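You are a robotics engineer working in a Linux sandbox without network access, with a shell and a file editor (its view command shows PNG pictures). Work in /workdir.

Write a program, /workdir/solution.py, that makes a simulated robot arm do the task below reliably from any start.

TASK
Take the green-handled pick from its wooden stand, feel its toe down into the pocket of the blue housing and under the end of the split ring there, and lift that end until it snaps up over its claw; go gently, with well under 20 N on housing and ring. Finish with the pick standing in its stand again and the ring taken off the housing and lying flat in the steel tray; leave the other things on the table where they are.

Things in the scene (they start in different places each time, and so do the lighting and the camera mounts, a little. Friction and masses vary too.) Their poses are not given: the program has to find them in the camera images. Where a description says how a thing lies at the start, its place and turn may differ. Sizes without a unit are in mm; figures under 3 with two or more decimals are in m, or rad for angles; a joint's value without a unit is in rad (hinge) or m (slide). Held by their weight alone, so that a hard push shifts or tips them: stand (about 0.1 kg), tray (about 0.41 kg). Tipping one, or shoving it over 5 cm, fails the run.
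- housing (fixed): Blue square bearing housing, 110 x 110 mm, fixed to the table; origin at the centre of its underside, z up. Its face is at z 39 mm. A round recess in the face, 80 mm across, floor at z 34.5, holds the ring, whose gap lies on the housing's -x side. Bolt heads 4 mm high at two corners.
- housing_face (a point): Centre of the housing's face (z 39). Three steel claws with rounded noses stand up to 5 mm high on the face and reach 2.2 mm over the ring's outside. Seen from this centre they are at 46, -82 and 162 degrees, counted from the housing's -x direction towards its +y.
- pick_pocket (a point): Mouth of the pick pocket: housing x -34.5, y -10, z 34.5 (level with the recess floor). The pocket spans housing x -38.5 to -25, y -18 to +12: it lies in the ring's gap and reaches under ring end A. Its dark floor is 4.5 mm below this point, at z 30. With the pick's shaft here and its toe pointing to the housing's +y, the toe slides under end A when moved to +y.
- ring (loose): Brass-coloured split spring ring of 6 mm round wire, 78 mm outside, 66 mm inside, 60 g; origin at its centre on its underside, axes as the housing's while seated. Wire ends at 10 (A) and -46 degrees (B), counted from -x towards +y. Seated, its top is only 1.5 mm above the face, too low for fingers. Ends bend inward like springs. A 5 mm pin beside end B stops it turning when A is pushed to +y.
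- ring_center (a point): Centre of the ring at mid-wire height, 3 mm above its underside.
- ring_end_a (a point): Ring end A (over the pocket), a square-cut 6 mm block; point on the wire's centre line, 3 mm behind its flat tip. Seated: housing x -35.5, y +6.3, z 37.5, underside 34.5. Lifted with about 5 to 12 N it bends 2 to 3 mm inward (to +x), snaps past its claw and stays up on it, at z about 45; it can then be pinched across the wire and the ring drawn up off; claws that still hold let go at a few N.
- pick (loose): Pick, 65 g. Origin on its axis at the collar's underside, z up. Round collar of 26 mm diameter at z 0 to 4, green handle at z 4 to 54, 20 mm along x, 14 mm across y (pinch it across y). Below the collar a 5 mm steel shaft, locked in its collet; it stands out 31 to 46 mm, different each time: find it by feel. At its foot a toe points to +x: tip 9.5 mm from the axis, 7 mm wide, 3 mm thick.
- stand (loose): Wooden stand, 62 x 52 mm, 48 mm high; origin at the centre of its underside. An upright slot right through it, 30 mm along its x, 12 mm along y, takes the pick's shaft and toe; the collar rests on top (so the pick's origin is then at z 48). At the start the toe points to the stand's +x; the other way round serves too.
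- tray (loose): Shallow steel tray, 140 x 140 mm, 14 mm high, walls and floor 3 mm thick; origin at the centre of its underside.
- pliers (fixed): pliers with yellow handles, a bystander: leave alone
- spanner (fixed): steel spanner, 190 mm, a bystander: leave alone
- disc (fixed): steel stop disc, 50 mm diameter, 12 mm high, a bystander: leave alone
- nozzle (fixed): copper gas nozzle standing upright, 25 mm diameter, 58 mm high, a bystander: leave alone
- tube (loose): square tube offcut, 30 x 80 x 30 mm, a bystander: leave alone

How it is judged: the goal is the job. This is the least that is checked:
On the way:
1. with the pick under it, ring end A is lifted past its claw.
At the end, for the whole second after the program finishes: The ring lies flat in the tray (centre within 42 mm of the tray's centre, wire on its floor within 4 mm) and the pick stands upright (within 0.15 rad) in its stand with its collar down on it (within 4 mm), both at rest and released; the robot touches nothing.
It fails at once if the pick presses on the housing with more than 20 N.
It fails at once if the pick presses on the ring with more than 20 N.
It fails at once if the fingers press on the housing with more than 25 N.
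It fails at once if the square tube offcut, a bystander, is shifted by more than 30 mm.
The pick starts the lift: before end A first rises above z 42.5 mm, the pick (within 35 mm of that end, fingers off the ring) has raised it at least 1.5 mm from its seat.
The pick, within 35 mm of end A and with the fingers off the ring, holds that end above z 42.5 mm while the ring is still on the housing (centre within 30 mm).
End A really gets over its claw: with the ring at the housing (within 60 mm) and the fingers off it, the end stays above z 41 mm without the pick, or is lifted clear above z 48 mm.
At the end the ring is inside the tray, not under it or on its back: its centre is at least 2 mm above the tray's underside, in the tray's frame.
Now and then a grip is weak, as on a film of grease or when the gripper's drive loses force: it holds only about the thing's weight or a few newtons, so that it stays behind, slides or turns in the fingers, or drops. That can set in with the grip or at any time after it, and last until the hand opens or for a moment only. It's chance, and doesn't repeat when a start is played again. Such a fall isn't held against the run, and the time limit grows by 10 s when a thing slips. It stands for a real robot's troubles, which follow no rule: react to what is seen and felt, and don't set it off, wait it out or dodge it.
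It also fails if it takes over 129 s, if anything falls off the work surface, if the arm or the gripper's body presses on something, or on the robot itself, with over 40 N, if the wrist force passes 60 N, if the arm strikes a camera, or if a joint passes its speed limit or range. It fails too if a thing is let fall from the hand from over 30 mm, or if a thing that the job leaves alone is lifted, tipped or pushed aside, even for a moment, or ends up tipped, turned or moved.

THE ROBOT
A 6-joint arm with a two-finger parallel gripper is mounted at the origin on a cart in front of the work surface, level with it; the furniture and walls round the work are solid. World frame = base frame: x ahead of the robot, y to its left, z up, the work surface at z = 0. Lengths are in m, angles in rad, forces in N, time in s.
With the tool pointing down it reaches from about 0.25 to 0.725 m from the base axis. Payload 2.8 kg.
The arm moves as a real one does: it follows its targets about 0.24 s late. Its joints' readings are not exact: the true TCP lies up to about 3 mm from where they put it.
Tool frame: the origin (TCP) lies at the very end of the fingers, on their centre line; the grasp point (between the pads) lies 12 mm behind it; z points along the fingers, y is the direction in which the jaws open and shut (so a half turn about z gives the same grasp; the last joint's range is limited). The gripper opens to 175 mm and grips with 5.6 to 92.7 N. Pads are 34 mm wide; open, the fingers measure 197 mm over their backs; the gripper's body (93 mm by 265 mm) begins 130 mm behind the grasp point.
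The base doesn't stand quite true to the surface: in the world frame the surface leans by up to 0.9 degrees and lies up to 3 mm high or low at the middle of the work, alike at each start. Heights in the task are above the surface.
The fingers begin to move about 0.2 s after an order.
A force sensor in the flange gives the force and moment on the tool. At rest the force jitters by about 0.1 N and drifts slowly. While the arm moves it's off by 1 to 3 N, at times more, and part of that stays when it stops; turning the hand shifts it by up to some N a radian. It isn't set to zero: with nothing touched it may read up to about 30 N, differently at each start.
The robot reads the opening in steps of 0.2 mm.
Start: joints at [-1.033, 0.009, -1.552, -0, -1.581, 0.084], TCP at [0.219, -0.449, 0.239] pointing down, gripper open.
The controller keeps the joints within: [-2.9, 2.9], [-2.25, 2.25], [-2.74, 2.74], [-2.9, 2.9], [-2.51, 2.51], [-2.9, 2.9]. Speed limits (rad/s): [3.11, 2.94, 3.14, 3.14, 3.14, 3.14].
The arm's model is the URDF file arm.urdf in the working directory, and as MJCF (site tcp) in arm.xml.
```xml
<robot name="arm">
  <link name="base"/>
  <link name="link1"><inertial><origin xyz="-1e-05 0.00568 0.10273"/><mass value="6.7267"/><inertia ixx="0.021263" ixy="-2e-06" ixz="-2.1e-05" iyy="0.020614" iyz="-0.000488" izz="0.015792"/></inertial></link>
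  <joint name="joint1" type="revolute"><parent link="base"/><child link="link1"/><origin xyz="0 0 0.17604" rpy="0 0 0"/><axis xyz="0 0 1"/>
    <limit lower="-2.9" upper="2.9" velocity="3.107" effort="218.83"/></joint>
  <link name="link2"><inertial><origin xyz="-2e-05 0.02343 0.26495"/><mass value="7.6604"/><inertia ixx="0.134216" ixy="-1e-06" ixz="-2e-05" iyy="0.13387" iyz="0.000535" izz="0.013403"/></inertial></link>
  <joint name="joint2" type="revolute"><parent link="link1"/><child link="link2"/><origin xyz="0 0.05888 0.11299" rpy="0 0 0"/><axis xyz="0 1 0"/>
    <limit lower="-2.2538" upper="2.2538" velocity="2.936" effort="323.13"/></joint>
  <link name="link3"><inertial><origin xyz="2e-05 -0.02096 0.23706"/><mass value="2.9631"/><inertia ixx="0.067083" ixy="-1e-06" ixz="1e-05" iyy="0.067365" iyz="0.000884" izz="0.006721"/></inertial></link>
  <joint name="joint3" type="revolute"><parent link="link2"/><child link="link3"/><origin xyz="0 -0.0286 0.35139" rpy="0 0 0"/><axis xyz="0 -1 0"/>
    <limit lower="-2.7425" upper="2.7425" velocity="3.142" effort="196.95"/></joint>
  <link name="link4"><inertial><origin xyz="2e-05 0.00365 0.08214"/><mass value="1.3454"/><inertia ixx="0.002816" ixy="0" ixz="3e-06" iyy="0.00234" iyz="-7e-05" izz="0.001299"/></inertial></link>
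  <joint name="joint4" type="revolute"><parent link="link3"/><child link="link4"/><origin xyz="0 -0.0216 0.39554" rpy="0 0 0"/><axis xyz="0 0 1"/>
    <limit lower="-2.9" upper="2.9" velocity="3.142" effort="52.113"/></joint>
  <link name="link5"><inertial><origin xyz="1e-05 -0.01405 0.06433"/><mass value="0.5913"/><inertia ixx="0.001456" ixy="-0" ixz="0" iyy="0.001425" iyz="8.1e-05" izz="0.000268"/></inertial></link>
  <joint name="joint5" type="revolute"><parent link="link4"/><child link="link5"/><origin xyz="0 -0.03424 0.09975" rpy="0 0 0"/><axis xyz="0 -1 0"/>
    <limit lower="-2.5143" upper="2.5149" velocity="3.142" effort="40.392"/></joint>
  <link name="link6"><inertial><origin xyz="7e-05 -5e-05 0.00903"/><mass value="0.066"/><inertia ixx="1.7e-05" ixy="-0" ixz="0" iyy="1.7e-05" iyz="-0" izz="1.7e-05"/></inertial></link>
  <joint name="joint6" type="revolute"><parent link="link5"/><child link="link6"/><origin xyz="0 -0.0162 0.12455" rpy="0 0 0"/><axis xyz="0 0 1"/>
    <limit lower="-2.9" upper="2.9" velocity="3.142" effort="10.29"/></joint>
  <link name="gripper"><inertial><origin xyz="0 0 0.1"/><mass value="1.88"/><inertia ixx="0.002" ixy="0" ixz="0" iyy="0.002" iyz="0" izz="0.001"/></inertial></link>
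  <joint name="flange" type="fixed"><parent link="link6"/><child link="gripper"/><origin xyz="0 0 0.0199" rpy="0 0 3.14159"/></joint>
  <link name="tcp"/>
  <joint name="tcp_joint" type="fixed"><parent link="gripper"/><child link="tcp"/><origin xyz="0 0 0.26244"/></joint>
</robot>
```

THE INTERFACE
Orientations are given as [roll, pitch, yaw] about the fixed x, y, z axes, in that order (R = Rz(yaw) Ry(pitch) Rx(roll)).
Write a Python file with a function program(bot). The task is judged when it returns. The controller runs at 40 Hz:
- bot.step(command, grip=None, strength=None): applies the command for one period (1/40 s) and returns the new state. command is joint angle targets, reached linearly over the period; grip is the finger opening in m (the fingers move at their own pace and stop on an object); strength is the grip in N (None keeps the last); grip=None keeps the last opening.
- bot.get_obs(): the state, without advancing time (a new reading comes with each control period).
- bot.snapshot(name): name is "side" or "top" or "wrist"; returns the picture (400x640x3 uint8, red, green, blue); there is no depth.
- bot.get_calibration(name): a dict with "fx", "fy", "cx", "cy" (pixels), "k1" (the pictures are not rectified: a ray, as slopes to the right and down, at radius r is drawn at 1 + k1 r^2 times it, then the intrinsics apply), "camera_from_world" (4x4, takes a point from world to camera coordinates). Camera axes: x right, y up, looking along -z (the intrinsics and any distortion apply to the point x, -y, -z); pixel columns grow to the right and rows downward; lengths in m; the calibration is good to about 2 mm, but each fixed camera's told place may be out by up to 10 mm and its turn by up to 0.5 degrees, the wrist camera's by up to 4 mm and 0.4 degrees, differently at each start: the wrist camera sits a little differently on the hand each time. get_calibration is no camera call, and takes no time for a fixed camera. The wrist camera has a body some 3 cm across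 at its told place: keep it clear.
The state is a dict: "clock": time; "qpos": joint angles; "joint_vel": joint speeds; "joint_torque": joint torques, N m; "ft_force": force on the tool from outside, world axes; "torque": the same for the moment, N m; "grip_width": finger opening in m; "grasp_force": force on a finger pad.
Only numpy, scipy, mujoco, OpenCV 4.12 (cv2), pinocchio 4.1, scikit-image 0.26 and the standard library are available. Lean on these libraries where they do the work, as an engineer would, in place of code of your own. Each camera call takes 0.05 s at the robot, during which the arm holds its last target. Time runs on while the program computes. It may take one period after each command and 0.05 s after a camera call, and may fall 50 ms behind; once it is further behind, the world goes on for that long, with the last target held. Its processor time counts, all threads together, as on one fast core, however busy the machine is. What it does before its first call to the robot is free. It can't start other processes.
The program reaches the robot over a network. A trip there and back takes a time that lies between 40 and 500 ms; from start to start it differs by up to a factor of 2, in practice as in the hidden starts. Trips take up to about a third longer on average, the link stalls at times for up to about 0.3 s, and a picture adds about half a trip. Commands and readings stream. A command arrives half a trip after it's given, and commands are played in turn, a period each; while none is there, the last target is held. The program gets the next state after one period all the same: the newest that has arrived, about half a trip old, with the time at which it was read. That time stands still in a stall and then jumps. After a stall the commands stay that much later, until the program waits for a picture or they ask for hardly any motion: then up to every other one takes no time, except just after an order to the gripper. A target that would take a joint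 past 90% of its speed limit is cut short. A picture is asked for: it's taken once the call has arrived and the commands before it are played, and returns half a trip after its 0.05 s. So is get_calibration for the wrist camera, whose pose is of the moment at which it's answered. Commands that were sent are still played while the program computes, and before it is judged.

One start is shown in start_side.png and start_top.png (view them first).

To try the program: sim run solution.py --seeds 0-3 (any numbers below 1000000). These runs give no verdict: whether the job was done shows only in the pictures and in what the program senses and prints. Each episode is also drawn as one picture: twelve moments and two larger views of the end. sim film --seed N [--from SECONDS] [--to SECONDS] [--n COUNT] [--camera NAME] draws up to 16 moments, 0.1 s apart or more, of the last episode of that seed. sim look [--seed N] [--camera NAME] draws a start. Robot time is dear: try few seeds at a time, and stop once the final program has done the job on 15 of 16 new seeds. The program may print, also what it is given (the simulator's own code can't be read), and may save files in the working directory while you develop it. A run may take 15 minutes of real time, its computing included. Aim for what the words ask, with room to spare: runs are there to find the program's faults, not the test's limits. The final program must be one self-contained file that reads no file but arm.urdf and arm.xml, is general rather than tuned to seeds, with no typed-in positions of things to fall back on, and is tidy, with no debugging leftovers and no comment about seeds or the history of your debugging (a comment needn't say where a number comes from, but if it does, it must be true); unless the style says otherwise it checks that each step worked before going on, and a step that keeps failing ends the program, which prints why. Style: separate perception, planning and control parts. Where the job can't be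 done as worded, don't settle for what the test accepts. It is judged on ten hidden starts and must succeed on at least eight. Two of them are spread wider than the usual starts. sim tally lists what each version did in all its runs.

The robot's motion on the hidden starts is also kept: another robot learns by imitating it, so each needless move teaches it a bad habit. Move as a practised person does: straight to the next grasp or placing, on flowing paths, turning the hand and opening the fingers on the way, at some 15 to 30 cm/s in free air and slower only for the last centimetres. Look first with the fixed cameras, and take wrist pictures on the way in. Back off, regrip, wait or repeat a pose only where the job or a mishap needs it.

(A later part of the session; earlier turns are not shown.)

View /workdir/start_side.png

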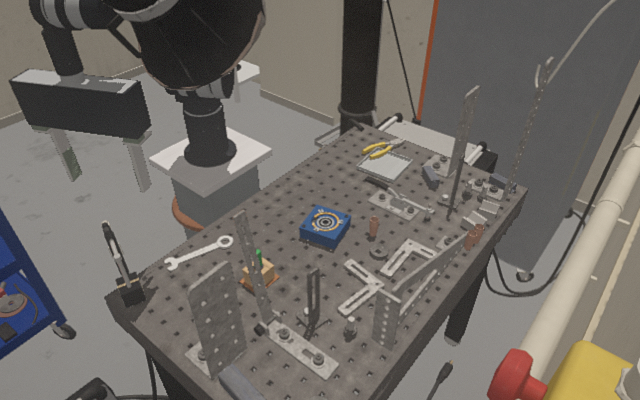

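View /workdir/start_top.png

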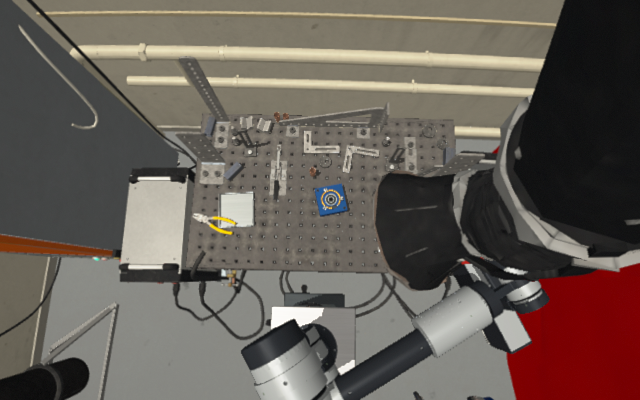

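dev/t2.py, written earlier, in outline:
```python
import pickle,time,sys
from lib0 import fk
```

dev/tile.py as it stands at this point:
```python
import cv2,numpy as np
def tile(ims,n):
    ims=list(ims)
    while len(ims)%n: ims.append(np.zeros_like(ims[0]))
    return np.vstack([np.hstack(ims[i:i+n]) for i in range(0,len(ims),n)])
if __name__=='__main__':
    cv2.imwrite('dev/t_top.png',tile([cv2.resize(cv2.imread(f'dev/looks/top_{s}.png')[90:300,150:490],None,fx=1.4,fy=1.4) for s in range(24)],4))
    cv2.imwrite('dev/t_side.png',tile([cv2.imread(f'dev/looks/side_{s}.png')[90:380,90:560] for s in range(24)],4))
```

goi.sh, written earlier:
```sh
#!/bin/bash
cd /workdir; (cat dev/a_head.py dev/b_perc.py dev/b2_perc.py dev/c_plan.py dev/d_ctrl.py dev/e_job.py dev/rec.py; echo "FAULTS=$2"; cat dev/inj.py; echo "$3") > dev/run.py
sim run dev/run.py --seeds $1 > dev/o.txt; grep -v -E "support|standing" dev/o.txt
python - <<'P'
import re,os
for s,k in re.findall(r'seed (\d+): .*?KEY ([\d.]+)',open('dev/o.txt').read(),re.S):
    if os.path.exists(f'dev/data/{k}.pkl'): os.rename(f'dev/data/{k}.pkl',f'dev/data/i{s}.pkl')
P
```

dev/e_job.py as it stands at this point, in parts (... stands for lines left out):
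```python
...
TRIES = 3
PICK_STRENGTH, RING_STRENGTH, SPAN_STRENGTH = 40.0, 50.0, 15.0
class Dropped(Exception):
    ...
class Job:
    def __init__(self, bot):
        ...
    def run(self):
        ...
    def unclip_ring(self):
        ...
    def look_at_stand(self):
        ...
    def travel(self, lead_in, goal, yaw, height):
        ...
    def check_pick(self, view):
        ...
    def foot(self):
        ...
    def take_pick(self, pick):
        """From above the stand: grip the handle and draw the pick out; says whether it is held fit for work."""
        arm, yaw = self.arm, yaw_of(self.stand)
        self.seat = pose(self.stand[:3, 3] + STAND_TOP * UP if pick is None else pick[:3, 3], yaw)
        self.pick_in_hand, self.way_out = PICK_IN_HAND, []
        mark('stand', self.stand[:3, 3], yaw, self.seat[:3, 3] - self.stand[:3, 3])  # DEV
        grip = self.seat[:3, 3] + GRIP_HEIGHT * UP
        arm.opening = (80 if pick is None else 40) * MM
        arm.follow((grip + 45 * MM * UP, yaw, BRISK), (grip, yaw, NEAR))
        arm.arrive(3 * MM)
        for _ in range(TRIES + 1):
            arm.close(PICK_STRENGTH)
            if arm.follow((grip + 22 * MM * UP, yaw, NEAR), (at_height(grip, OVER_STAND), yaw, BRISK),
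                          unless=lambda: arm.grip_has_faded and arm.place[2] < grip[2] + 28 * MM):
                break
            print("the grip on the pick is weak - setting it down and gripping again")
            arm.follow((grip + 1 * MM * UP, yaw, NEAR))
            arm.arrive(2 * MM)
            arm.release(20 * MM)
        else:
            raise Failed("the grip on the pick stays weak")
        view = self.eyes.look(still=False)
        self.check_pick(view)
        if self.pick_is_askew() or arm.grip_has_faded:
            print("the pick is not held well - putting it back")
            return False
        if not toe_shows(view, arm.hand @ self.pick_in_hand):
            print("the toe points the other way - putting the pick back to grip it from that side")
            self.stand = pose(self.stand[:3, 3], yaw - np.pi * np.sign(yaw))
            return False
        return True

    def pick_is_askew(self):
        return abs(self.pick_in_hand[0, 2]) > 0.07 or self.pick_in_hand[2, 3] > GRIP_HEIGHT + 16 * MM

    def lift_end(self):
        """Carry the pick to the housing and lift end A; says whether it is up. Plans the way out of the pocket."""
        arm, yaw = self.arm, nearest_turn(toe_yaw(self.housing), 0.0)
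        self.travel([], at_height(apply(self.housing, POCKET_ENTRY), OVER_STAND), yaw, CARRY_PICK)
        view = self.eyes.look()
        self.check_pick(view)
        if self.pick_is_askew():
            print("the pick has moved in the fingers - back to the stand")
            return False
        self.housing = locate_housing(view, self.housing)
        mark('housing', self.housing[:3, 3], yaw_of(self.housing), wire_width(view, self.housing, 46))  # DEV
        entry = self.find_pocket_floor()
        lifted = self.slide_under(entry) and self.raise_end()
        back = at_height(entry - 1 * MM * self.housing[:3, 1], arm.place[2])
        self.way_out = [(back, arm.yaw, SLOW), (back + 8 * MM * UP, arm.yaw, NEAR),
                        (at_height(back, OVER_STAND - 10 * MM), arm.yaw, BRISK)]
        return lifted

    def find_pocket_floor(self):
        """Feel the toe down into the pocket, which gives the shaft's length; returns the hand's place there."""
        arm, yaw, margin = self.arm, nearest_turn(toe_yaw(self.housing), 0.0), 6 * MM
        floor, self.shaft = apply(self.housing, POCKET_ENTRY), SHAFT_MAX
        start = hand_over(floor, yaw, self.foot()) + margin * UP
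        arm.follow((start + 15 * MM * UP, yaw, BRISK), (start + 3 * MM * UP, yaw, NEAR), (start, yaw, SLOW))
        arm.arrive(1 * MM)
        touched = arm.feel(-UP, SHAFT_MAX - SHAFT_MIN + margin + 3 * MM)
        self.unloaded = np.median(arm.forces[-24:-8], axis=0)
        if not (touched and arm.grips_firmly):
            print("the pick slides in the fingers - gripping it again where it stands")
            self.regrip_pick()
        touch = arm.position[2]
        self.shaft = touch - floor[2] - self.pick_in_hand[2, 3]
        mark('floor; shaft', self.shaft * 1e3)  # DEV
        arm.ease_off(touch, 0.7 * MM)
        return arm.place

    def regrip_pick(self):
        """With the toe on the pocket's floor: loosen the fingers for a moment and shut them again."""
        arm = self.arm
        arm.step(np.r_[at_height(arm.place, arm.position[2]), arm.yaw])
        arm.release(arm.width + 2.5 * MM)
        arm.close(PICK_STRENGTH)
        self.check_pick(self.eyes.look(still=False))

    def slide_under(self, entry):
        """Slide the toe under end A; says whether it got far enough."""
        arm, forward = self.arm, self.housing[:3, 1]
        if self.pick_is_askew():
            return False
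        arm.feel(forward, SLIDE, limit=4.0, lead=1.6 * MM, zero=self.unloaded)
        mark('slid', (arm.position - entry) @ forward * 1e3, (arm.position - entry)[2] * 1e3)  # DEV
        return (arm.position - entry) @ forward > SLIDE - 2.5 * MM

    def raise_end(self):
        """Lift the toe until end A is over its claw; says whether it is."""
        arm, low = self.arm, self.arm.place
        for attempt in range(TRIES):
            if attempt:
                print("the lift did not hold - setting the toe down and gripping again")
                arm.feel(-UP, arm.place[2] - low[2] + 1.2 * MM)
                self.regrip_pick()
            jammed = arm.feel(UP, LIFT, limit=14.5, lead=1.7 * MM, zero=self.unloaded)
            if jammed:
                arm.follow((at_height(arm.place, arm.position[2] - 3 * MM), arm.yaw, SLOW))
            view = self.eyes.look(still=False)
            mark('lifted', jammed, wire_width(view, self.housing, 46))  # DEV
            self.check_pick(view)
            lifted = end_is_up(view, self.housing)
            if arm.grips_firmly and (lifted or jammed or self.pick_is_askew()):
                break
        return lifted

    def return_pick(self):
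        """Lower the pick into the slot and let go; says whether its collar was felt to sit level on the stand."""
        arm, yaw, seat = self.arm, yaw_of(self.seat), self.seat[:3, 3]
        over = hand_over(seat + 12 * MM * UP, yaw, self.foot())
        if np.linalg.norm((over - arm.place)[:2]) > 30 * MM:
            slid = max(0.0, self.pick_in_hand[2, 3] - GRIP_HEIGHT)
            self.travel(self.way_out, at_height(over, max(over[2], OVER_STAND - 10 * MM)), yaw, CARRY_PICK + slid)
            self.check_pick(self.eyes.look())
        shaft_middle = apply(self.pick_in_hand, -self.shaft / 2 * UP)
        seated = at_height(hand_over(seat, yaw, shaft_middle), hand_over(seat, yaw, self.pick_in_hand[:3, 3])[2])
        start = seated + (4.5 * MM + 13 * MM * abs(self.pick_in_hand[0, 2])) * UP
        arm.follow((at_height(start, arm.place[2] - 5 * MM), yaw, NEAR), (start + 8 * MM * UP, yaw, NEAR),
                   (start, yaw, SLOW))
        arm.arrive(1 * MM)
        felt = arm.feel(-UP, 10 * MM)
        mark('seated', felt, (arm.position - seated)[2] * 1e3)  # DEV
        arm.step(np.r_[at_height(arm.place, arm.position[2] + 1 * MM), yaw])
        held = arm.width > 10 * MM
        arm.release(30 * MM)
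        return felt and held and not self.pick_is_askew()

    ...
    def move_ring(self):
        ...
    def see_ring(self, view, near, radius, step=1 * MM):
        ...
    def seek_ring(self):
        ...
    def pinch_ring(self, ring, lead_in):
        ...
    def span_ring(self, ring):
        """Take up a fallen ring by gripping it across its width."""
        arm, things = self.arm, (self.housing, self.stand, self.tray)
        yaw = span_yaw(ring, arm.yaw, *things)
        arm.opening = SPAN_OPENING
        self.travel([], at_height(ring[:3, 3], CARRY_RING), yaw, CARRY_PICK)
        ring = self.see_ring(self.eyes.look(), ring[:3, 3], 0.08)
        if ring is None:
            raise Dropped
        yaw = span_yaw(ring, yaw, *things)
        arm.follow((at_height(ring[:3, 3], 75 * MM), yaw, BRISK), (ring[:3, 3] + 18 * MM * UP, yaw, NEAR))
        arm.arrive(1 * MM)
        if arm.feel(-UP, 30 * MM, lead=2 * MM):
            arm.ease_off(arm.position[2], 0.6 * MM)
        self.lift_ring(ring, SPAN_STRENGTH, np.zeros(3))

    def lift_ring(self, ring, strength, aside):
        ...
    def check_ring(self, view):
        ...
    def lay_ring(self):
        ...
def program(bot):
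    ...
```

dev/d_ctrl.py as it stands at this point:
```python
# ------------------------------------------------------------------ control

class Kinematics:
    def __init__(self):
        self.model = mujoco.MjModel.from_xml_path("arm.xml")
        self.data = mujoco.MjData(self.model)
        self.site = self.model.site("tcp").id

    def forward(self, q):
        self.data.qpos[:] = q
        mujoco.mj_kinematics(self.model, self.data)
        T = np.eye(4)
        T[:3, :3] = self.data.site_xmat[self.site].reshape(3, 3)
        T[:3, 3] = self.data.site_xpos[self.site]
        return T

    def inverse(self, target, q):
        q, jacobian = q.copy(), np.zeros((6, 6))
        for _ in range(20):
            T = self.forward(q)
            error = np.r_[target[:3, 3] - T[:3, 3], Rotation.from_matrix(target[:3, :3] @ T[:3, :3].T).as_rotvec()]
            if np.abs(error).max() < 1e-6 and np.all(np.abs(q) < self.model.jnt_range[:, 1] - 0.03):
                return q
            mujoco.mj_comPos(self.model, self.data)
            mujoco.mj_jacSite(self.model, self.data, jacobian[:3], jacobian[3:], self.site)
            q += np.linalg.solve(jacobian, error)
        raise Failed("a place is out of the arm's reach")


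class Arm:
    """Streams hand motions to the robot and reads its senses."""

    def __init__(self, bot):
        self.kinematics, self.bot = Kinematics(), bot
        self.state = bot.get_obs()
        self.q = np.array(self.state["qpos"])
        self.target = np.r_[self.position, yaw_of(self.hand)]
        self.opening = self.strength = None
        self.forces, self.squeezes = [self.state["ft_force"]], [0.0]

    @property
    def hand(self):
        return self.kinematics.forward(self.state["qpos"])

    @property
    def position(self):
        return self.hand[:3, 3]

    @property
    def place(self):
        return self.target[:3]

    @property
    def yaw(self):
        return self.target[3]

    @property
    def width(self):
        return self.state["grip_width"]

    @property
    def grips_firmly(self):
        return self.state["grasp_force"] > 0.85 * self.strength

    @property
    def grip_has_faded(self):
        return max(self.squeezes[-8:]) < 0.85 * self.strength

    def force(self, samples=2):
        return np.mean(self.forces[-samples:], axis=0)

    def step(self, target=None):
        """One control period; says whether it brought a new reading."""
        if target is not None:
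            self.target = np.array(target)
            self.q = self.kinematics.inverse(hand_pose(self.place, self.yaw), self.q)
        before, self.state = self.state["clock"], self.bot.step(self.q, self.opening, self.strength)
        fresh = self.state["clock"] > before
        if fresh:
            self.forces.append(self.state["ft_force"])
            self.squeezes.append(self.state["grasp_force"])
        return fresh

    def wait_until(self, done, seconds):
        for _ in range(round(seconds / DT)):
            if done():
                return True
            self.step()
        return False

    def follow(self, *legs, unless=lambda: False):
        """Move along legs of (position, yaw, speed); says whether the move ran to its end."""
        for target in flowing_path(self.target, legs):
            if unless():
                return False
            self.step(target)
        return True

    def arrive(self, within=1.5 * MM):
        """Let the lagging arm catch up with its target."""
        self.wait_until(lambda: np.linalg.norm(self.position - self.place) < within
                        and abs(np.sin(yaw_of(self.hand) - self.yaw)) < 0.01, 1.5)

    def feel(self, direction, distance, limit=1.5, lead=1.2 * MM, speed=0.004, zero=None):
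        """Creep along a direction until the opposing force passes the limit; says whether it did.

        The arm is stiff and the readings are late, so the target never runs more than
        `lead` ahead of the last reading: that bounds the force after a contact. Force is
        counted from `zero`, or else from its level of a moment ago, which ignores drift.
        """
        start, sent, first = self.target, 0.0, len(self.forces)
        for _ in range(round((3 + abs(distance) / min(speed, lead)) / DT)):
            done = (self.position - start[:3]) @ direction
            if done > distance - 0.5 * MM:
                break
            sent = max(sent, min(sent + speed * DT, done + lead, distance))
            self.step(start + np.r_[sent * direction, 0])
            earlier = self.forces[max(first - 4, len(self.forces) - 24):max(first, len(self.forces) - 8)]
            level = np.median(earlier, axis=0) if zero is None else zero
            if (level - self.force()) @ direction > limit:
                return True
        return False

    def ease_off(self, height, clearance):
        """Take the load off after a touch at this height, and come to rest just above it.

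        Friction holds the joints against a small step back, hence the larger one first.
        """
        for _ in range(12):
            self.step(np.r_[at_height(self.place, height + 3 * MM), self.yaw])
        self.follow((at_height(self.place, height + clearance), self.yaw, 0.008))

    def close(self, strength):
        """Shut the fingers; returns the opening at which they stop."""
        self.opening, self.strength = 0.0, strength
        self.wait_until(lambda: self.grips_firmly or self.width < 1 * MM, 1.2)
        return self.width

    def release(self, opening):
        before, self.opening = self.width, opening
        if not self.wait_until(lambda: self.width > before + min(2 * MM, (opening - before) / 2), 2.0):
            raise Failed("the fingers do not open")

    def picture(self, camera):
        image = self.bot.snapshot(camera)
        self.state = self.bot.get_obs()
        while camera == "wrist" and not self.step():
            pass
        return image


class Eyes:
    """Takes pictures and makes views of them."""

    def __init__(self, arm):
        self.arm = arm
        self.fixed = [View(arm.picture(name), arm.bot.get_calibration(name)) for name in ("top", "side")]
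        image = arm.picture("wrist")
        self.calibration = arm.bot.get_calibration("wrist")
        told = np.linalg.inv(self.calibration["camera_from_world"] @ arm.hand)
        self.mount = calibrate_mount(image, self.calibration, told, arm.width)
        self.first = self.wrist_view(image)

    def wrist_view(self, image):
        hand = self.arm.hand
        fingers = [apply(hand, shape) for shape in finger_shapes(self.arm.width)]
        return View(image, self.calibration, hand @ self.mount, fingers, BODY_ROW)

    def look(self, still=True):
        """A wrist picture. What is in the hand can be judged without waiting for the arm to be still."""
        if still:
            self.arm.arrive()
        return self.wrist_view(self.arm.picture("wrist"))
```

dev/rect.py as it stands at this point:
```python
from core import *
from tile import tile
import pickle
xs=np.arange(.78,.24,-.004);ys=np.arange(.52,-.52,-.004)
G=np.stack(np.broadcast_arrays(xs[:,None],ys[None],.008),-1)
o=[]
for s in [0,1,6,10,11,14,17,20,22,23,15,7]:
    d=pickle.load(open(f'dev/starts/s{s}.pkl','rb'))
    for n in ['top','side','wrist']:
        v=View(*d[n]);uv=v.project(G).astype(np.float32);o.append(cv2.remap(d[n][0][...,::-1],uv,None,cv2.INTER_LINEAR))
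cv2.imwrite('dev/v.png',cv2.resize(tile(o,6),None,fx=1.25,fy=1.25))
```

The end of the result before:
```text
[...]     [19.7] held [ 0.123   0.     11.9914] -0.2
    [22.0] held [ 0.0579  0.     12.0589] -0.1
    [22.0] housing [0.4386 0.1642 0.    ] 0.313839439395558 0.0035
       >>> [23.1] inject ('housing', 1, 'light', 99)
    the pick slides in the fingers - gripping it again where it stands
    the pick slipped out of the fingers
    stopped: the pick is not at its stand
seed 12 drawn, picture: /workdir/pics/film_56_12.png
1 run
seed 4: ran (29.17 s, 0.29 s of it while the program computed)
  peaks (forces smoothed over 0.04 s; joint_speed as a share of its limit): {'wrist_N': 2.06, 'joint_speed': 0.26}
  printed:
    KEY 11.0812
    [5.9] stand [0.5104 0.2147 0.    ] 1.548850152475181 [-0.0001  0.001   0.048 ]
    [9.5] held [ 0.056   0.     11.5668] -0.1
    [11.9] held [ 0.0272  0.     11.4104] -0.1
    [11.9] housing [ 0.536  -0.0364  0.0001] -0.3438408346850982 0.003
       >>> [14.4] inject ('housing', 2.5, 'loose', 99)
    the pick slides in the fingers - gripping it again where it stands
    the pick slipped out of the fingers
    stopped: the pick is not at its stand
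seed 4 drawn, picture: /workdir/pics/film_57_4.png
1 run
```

```bash
cd /workdir; cp dev/data/i12.pkl dev/data/r112.pkl; python dev/plot.py 112 22 32; sim film --seed 12 --from 26 --to 30.5 --n 16 --camera wrist
```

View /workdir/dev/v.png

```text
picture: /workdir/pics/part_0_12.png
```

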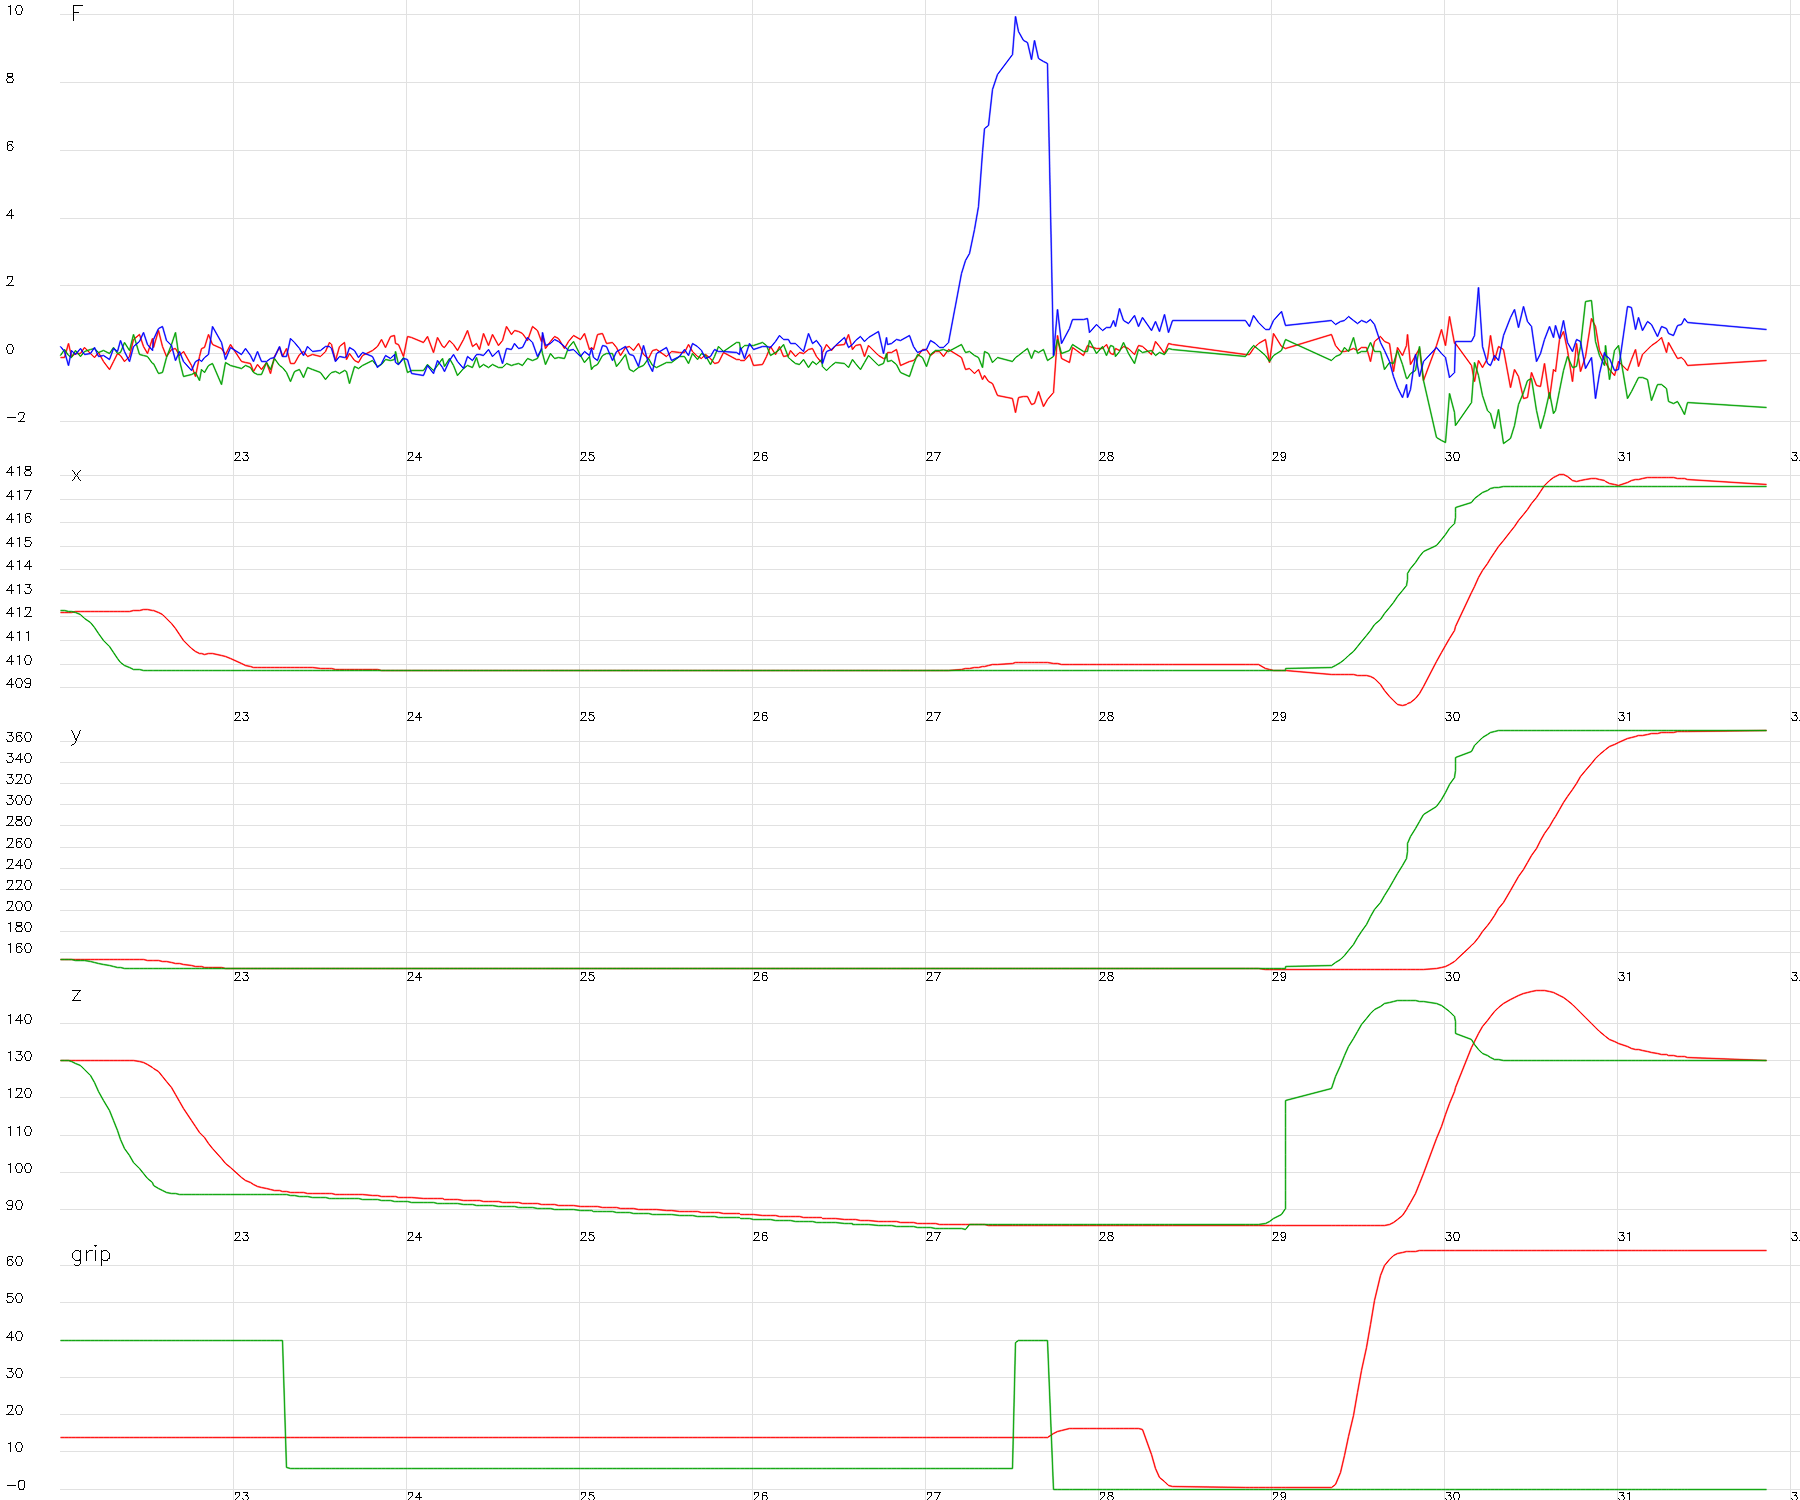

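View /workdir/pics/part_0_12.png

View /workdir/pics/film_57_4.png

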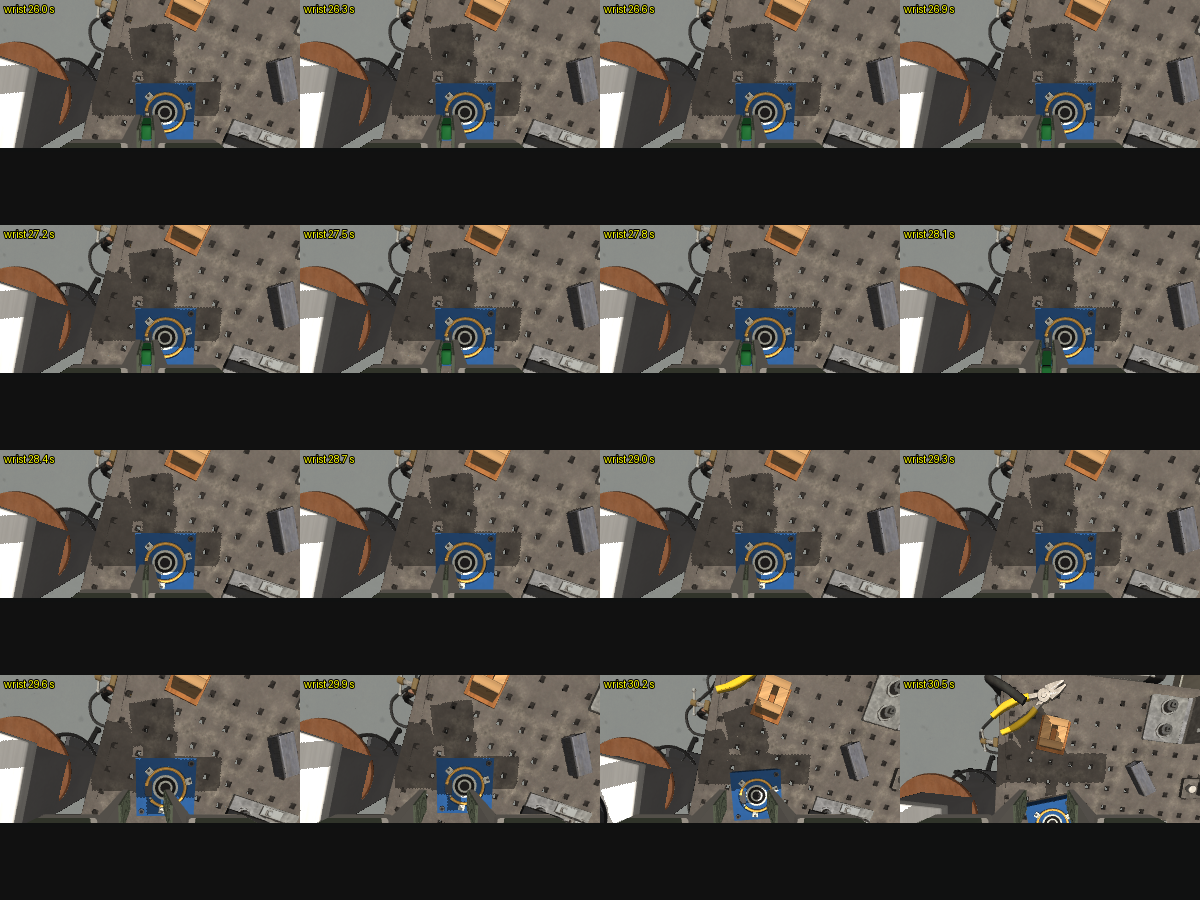

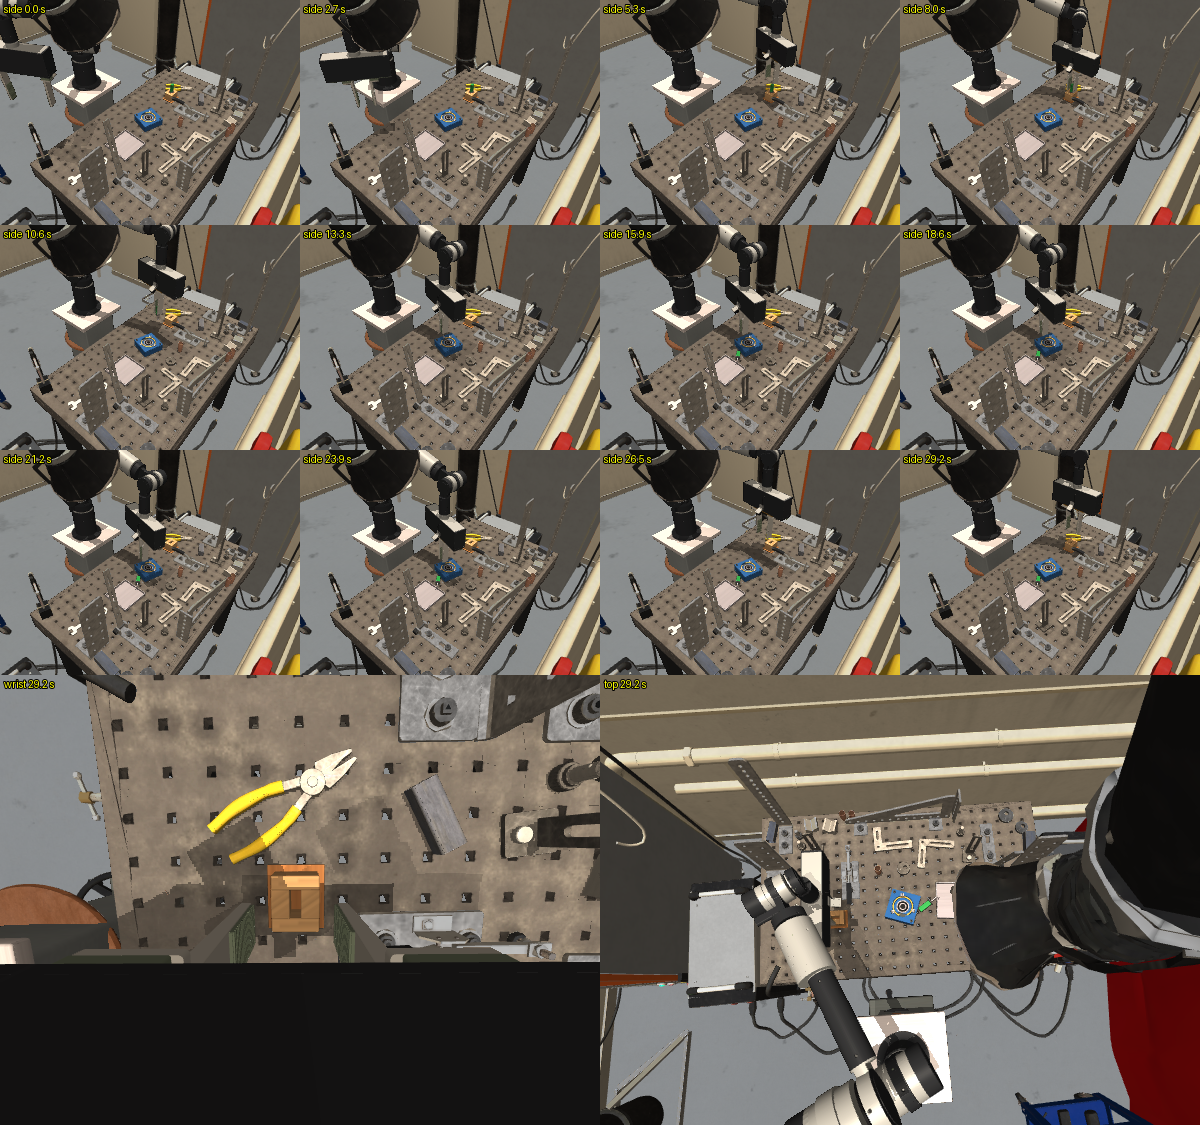

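```bash
cd /workdir; python - <<'E'
def sub(s,a,b):
    assert s.count(a)==1,(s.count(a),a);return s.replace(a,b)
s=open('dev/e_job.py').read()
i=s.index('    def pick_is_askew');j=s.index('    def return_pick')
s=s[:i]+'''    def pick_is_askew(self):
        return abs(self.pick_in_hand[0, 2]) > 0.07 or self.pick_in_hand[2, 3] > GRIP_HEIGHT + 16 * MM

    def lift_end(self):
        """Carry the pick to the housing and lift end A; says whether it is up. Plans the way out of the pocket.

        The pick cannot stand in the pocket, so a poor grip is only ever mended at the stand.
        """
        arm, yaw = self.arm, nearest_turn(toe_yaw(self.housing), 0.0)
        self.travel([], at_height(apply(self.housing, POCKET_ENTRY), OVER_STAND), yaw, CARRY_PICK)
        view = self.eyes.look()
        self.check_pick(view)
        if self.pick_is_askew() or arm.grip_has_faded:
            print("the pick is not held well - back to the stand")
            return False
        self.housing = locate_housing(view, self.housing)
        mark('housing', self.housing[:3, 3], yaw_of(self.housing), wire_width(view, self.housing, 46))  # DEV
        yaw, self.shaft = nearest_turn(toe_yaw(self.housing), yaw), SHAFT_MAX
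        entry = hand_over(apply(self.housing, POCKET_ENTRY), yaw, self.foot())
        lifted = self.find_pocket_floor(entry, yaw) and self.slide_under() and self.raise_end()
        if not lifted:
            print("end A is not up - back to the stand for a new grip")
        back = at_height(entry - 1 * MM * heading(yaw), arm.place[2])
        self.way_out = [(back, yaw, SLOW), (back + 8 * MM * UP, yaw, NEAR),
                        (at_height(back, OVER_STAND - 10 * MM), yaw, BRISK)]
        return lifted

    def find_pocket_floor(self, entry, yaw):
        """Feel the toe down to the floor, from where the longest shaft would reach it; this gives its length."""
        arm, margin = self.arm, 5.5 * MM
        start = entry + margin * UP
        arm.follow((start + 15 * MM * UP, yaw, BRISK), (start + 3 * MM * UP, yaw, NEAR), (start, yaw, SLOW))
        arm.arrive(1 * MM)
        if not arm.feel(-UP, SHAFT_MAX - SHAFT_MIN + margin + 3 * MM, unless=lambda: arm.grip_has_faded):
            return False
        touch = arm.position[2]
        self.unloaded = np.median(arm.forces[-24:-8], axis=0)
        self.shaft -= entry[2] - touch
        mark('floor; shaft', self.shaft * 1e3)  # DEV
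        arm.ease_off(touch, 0.7 * MM)
        return True

    def slide_under(self):
        """Slide the toe under end A; says whether it got far enough."""
        arm, entry, forward = self.arm, self.arm.place, heading(self.arm.yaw)
        arm.feel(forward, SLIDE, limit=4.0, lead=1.6 * MM, zero=self.unloaded, unless=lambda: arm.grip_has_faded)
        mark('slid', (arm.position - entry) @ forward * 1e3, (arm.position - entry)[2] * 1e3)  # DEV
        return (arm.position - entry) @ forward > SLIDE - 2.5 * MM

    def raise_end(self):
        """Lift the toe until end A is over its claw, making up once for a slip; says whether it is."""
        arm, rise = self.arm, LIFT
        for _ in range(2):
            depth = self.pick_in_hand[2, 3]
            jammed = arm.feel(UP, rise, limit=14.5, lead=1.7 * MM, zero=self.unloaded,
                              unless=lambda: arm.grip_has_faded)
            if jammed:
                arm.follow((at_height(arm.place, arm.position[2] - 4 * MM), arm.yaw, SLOW))
            view = self.eyes.look(still=False)
            mark('lifted', jammed, wire_width(view, self.housing, 46))  # DEV
            self.check_pick(view)
            if end_is_up(view, self.housing):
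                return True
            rise = self.pick_in_hand[2, 3] - depth
            if jammed or arm.grip_has_faded or rise < 2 * MM:
                break
        return False

'''+s[j:]
s=sub(s,'''grip + 22 * MM * UP, yaw, NEAR)''','''grip + 26 * MM * UP, yaw, NEAR)''').replace("grip[2] + 28 * MM","grip[2] + 30 * MM")
s=sub(s,'''            arm.follow((grip + 1 * MM * UP, yaw, NEAR))
            arm.arrive(2 * MM)
            arm.release(20 * MM)
''','''            if arm.follow((grip + 1 * MM * UP, yaw, NEAR), unless=lambda: arm.grips_firmly):
                arm.arrive(2 * MM)
                arm.release(20 * MM)
''')
open('dev/e_job.py','w').write(s)
s=open('dev/d_ctrl.py').read()
s=sub(s,"speed=0.004, zero=None):","speed=0.004, zero=None, unless=lambda: False):")
s=sub(s,"if done > distance - 0.5 * MM:","if done > distance - 0.5 * MM or unless():")
open('dev/d_ctrl.py','w').write(s)
E
dev/goi.sh 12 "[('stand',0.0,'light',99),('slid',0.1,'light',99),('ring',0.0,'light',99),('held ring',0.6,'drop',0.6)]"
dev/goi.sh 4 "[('ring',0.7,'drop',0.6),('ring',1.0,'light',99)]"
```

```text
seed 12: ran (104.89 s, 0.36 s of it while the program computed)
  peaks (forces smoothed over 0.04 s; joint_speed as a share of its limit): {'wrist_N': 17.68, 'joint_speed': 0.55}
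  printed:
    KEY 4.0494
    [6.4] stand [0.4172 0.3707 0.    ] 1.4533050134253553 [-0.0001  0.0013  0.048 ]
       >>> [8.8] inject ('stand', 0.0, 'light', 99)
    the grip on the pick is weak - setting it down and gripping again
    [12.9] held [ 0.0023  0.     12.371 ] -0.0
    [15.2] held [ 0.0511  0.     12.5968] -0.1
    [15.2] housing [0.4386 0.1642 0.0001] 0.31400935754471676 0.0032500000000000003
    [20.0] floor; shaft 44.454236545424116
    [24.6] slid 9.030763462694642 -0.038620821668139405
       >>> [24.7] inject ('slid', 0.1, 'light', 99)
    [25.7] lifted False 0.003
    [25.7] held [-0.254   0.     13.8705] 0.4
    end A is not up - back to the stand for a new grip
    [28.9] held [ 0.0136  0.     12.4397] -0.0
    [32.1] seated True 2.750023181718089
    [34.5] stand [0.4175 0.3708 0.    ] 1.4537566492143938 [-0.0004  0.0011  0.048 ]
    [38.1] held [ 0.219   0.     12.4303] -0.4
    [40.7] held [ 0.1977  0.     12.4483] -0.3
    [40.7] housing [0.4385 0.1645 0.0004] 0.31407856313733 0.0035
    [46.0] floor; shaft 43.119967496818
    [51.0] slid 9.047573934407072 -0.2952860520882977
    [55.6] lifted False 0.00475
    [55.6] held [-0.1778 -0.     13.9038] 0.3
    [58.7] held [ 0.181  -0.     12.3418] -0.3
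    [62.2] seated True 1.714323102525367
    [65.6] ring [-0.9403  1.7569 43.    ] 2.0 0.31368753 0.005
       >>> [68.9] inject ('ring', 0.0, 'light', 99)
    the grip on the ring is weak - gripping again
    [73.8] held ring 0.00465 0.021523550946363643
       >>> [74.4] inject ('held ring', 0.6, 'drop', 0.6)
    the ring slipped - looking for it
    [77.3] see False [ 0.6043 -0.2167  0.0065] 0.013045455
    [77.3] see True [ 0.4198 -0.0967  0.0435] 0.011680529
    [80.0] see False [0.4831 0.0161 0.0065] 0.32928103
    [80.0] see True [0.4831 0.0101 0.0435] 0.11919411
    [81.8] see False [0.4831 0.0171 0.0065] 0.33650953
    [81.8] see True [0.4911 0.0111 0.0435] 0.09980254
    [93.9] held ring 0.074865 0.006400733968871008
    [96.4] held ring 0.074865 0.006400733968871008
    [96.4] tray [ 0.5519 -0.1841  0.0005] [ 0.5519 -0.184   0.0035] 0.0 0.04800784341009101
    [100.7] let go at 2.4730870931311637
    [103.3] see False [ 0.5509 -0.1835  0.0065] 0.34962997
    [103.3] see True [ 0.5539 -0.182   0.0435] 0.096565284
    done: the ring lies in the tray and the pick is in its stand
seed 12 drawn, picture: /workdir/pics/film_58_12.png
1 run
seed 4: ran (61.69 s, 0.32 s of it while the program computed)
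  peaks (forces smoothed over 0.04 s; joint_speed as a share of its limit): {'wrist_N': 9.74, 'joint_speed': 0.26}
  printed:
    KEY 11.0812
    [5.8] stand [0.5104 0.2147 0.    ] 1.5486731390945243 [-0.0001  0.001   0.048 ]
    [9.5] held [ 0.015 -0.    11.714] -0.0
    [11.8] held [ 0.0503 -0.     11.3853] -0.1
    [11.8] housing [ 0.536  -0.0364  0.0001] -0.34410395428952745 0.003
    [20.0] floor; shaft 35.65996307282439
    [24.6] slid 9.102339292540872 -0.001226862882633406
    [29.0] lifted False 0.005
    [29.0] held [-0.4263 -0.     12.7366] 0.7
    [32.1] held [ 0.0035 -0.     11.5044] 0.0
    [35.3] seated True 2.6154752789609157
    [38.6] ring [-0.7019  2.0151 43.    ] 2.8 0.30632448 0.00475
       >>> [42.5] inject ('ring', 0.7, 'drop', 0.6)
    the ring slipped - looking for it
    [44.3] see False [ 0.5339 -0.0351  0.0069] 0.15830596
    [44.3] see True [ 0.5309 -0.0291  0.0439] 0.3027773
    [45.9] ring [-6.8303  3.8532 43.    ] 3.9 0.28387305 0.003
       >>> [50.3] inject ('ring', 1.0, 'light', 99)
    [51.4] held ring 0.006045 0.014368359675711595
    [53.5] held ring 0.006045 0.014368359675711595
    [53.6] tray [ 0.552  -0.236   0.0009] [ 0.5232 -0.2193  0.0039] 0.8901179185171083 0.02766467490539873
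    [57.8] let go at 2.412945017219701
    [60.1] see False [ 0.5567 -0.2338  0.0069] 0.31979445
    [60.1] see True [ 0.5522 -0.2263  0.0439] 0.1045071
    done: the ring lies in the tray and the pick is in its stand
seed 4 drawn, picture: /workdir/pics/film_59_4.png
1 run
```

```bash
cd /workdir; sed -i 's/(ring\[:3, 3\] + 18 \* MM \* UP, yaw, NEAR))/(ring[:3, 3] + 12 * MM * UP, yaw, NEAR))/; s/arm.feel(-UP, 30 \* MM, lead=2 \* MM)/arm.feel(-UP, 24 * MM, lead=1.5 * MM)/' dev/e_job.py
for s in $(seq 24 83); do for c in side top wrist; do p=$(sim look --seed $s --camera $c | sed 's/picture: //'); mv $p dev/looks/${c}_$s.png; done; done
cat > dev/t5.py <<'E'
from t2 import *
from tile import tile
D=[pickle.load(open(f'dev/starts/s{s}.pkl','rb')) for s in range(24)]
for s,d in enumerate(D):
    a=spot_housing([View(*d['top'])])
    try: b=spot_housing([View(*d['side'])]);e=np.linalg.inv(a)@b;print((e[:2,3]*1e3).round(),round(np.degrees(yaw_of(e))),end='; ')
    except Failed: print('FAIL',end='; ')
print()
cal={n:dict(D[0][n][1]) for n in('top','side','wrist')}
for n in('top','side'):
    P=np.array([np.linalg.inv(d[n][1]['camera_from_world']) for d in D]);cal[n]['camera_from_world']=np.linalg.inv(pose(P[:,:3,3].mean(0),rotvec=Rotation.from_matrix(P[:,:3,:3]).mean().as_rotvec()))
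T=fk(D[0]['obs']['qpos']);told=np.linalg.inv(cal['wrist']['camera_from_world']@T);o=[]
for s in range(24,84):
    im={n:cv2.imread(f'dev/looks/{n}_{s}.png')[...,::-1] for n in cal}
    try:
        m=calibrate_mount(im['wrist'],cal['wrist'],told,.175)
        top,side=View(im['top'],cal['top']),View(im['side'],cal['side']);w=View(im['wrist'],cal['wrist'],T@m,[apply(T,f) for f in finger_shapes(.175)],BODY_ROW)
        H=spot_housing([top,side]);p=spot_pick([w,top,side]);Tr=spot_tray([top,side,w])
        print(s,(1000*(m-told)[:3,3]).round(1),H[:2,3].round(2),round(np.degrees(yaw_of(H))),p[:2].round(2),Tr[:2,3].round(2))
    except Failed as e: print(s,'FAIL',e)
E
python dev/t5.py
```

```text
[-14.   0.] 1; [  4. -19.] 1; [-0.  2.] 1; [7. 8.] -1; [ 4. -4.] 1; [-8.  5.] 1; [ 9. 10.] 1; [-11.   1.] 0; [-3. -4.] 0; [-18.   3.] 1; [-13.  11.] 0; [8. 5.] 1; [-15.  -1.] 2; [-24.   3.] 0; [  2. -24.] 0; [-3. -0.] -2; [10.  2.] -1; [  4. -13.] 1; [-11.   3.] 0; [  3. -15.] 0; [11. -4.] 0; [-17. -14.] 1; [-9. 12.] 1; [-14.   1.] 1; 
24 [-3.7  2.5  2.3] [0.57 0.03] -8 [0.58 0.3 ] [ 0.54 -0.25]
25 [0.4 2.5 2.7] [ 0.61 -0.08] -1 [ 0.59 -0.29] [0.44 0.22]
26 [ 1.7 -0.2  3.7] [0.47 0.11] -14 [0.5  0.32] [ 0.52 -0.3 ]
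27 [-1.6 -1.6  1.7] [ 0.48 -0.09] -10 [0.43 0.19] [ 0.52 -0.34]
28 [-2.7  1.5  1.9] [0.51 0.05] 21 [0.5  0.29] [ 0.56 -0.18]
29 [ 1.1 -0.1  4.5] [ 0.52 -0.04] -12 [0.49 0.2 ] [ 0.5  -0.18]
30 [0.8 0.7 1.6] [ 0.51 -0.03] 3 [ 0.53 -0.27] [0.5  0.32]
31 [-3.6 -3.4  3.4] [ 0.52 -0.06] -8 [0.49 0.18] [ 0.43 -0.27]
32 [-1.4 -0.1  4.8] [0.51 0.06] -7 [ 0.47 -0.16] [0.43 0.28]
33 [-5.2  0.1  3.1] [ 0.57 -0.06] 0 [ 0.57 -0.35] [0.43 0.17]
34 [1.  2.1 3.1] [ 0.53 -0.04] 8 [ 0.55 -0.34] [0.45 0.32]
35 [ 0.6 -1.5 -0. ] [0.5  0.03] -16 [0.48 0.26] [ 0.5  -0.32]
36 [-1.2 -1.8  1.4] [0.45 0.01] -7 [0.47 0.22] [ 0.58 -0.26]
37 [-0.2  1.   0.6] [ 0.63 -0.02] 10 [ 0.58 -0.29] [0.38 0.18]
38 [ 0.6 -1.3  4. ] [ 0.46 -0.03] -12 [0.47 0.24] [ 0.44 -0.3 ]
39 [-3.2 -1.4  3. ] [ 0.54 -0.11] 20 [ 0.51 -0.29] [0.39 0.2 ]
40 [-1.   2.4 -0.5] [ 0.5  -0.04] -29 [ 0.48 -0.31] [0.5  0.26]
41 [-3.9  0.3  5.4] [0.45 0.03] -3 [0.47 0.3 ] [ 0.4  -0.13]
42 [-0.4  1.3  3.2] [0.49 0.05] 4 [ 0.49 -0.2 ] [0.49 0.27]
43 [-4.   0.5  3.8] [ 0.51 -0.07] 16 [ 0.45 -0.28] [0.5  0.32]
44 [-2.1  1.9  4.9] [0.56 0.01] -19 [0.5  0.21] [ 0.44 -0.18]
45 [0.2 0.  1.3] [ 0.51 -0.02] 15 [0.47 0.23] [ 0.53 -0.33]
46 [-3.4  0.1  3.5] [ 0.57 -0.06] 6 [ 0.52 -0.27] [0.5  0.28]
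47 [-3.3  1.9  0.2] [0.49 0.12] -26 [0.56 0.35] [ 0.51 -0.15]
48 [-4.8  1.2  1.9] [ 0.49 -0.1 ] -16 [ 0.42 -0.34] [0.37 0.21]
49 [-3.3 -1.6  3.1] [ 0.53 -0.07] 8 [0.52 0.15] [ 0.57 -0.24]
50 [-1.9 -3.   3. ] [0.52 0.02] 20 [0.47 0.23] [ 0.57 -0.28]
51 [-2.   1.   0.1] [ 0.6  -0.07] 5 [ 0.49 -0.33] [0.38 0.24]
52 [ 0.6  0.2 -0.7] [0.6  0.03] 21 [ 0.56 -0.25] [0.43 0.31]
53 [-1.9  0.1  1.2] [0.55 0.  ] -14 [ 0.55 -0.24] [0.45 0.19]
54 [-0.7  1.6  0.6] [0.44 0.14] -2 [0.39 0.35] [ 0.46 -0.16]
55 [-3.3  0.6  5.6] [0.46 0.08] -5 [ 0.41 -0.22] [0.34 0.31]
56 [-3.9 -1.9  1.9] [ 0.55 -0.03] 3 [ 0.56 -0.33] [0.46 0.27]
57 [-3.5 -0.2  5.9] [ 0.56 -0.1 ] -12 [ 0.59 -0.32] [0.37 0.25]
58 [-3.7  2.5  2.9] [0.52 0.04] -21 [ 0.48 -0.24] [0.38 0.27]
59 [-3.   0.4  2.3] [0.54 0.01] 1 [0.45 0.23] [ 0.5  -0.18]
60 [-4.3 -2.9  2.2] [0.48 0.05] 16 [0.46 0.3 ] [ 0.48 -0.19]
61 [0.4 1.9 1.6] [0.51 0.11] 8 [0.47 0.34] [ 0.52 -0.22]
62 [0.9 1.2 3.9] [ 0.51 -0.08] -22 [0.5  0.17] [ 0.56 -0.28]
63 [-0.2  1.5  2.9] [ 0.49 -0.07] -1 [ 0.44 -0.36] [0.48 0.27]
64 [-1.9  1.   0.5] [0.44 0.1 ] -14 [0.38 0.34] [ 0.6 -0.2]
65 [-0.5  3.8  4.9] [0.48 0.11] -10 [ 0.54 -0.14] [0.43 0.27]
66 [-1.7  2.6  1.7] [0.55 0.  ] 10 [ 0.54 -0.24] [0.47 0.24]
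67 [ 0.4 -2.8  0.7] [0.49 0.07] -10 [ 0.45 -0.22] [0.51 0.33]
68 [-2.2  0.7  4.1] [0.5  0.05] 4 [ 0.54 -0.25] [0.49 0.32]
69 [-4.8 -0.5  2.8] [0.48 0.09] 11 [0.41 0.34] [ 0.49 -0.14]
70 [-1.7  2.7  4. ] [0.55 0.05] -12 [ 0.56 -0.15] [0.4  0.22]
71 [0.1 0.1 2.5] [ 0.54 -0.06] 2 [ 0.5 -0.3] [0.52 0.24]
72 [-2.5  0.3  5.7] [0.6  0.05] -10 [0.6  0.29] [ 0.48 -0.16]
73 [-2.8 -0.   3.9] [ 0.59 -0.03] -6 [ 0.55 -0.37] [0.4  0.15]
74 [-4.1  0.8  0.3] [ 0.52 -0.01] 11 [ 0.45 -0.22] [0.39 0.2 ]
75 [1.9 1.6 2.1] [0.49 0.08] 22 [0.45 0.36] [ 0.56 -0.21]
76 [-1.1  2.5  3.2] [0.53 0.  ] 9 [0.46 0.2 ] [ 0.41 -0.16]
77 [-0.   1.9  3.4] [ 0.49 -0.01] 12 [0.53 0.25] [ 0.46 -0.18]
78 [ 1.4 -2.6  2.5] [0.46 0.06] 3 [0.49 0.34] [ 0.47 -0.18]
79 [0.7 0.4 0.7] [0.46 0.06] -23 [ 0.37 -0.16] [0.38 0.24]
80 [-2.8  2.7  4.1] [0.49 0.11] 21 [ 0.46 -0.18] [0.37 0.33]
81 [-2.7 -1.4  4.8] [ 0.52 -0.01] -17 [0.52 0.22] [ 0.52 -0.33]
82 [-1.7  0.6  4.8] [ 0.47 -0.03] -18 [0.45 0.19] [ 0.54 -0.22]
83 [-0.2  1.9  5. ] [ 0.48 -0.13] -10 [ 0.46 -0.32] [0.36 0.26]
```

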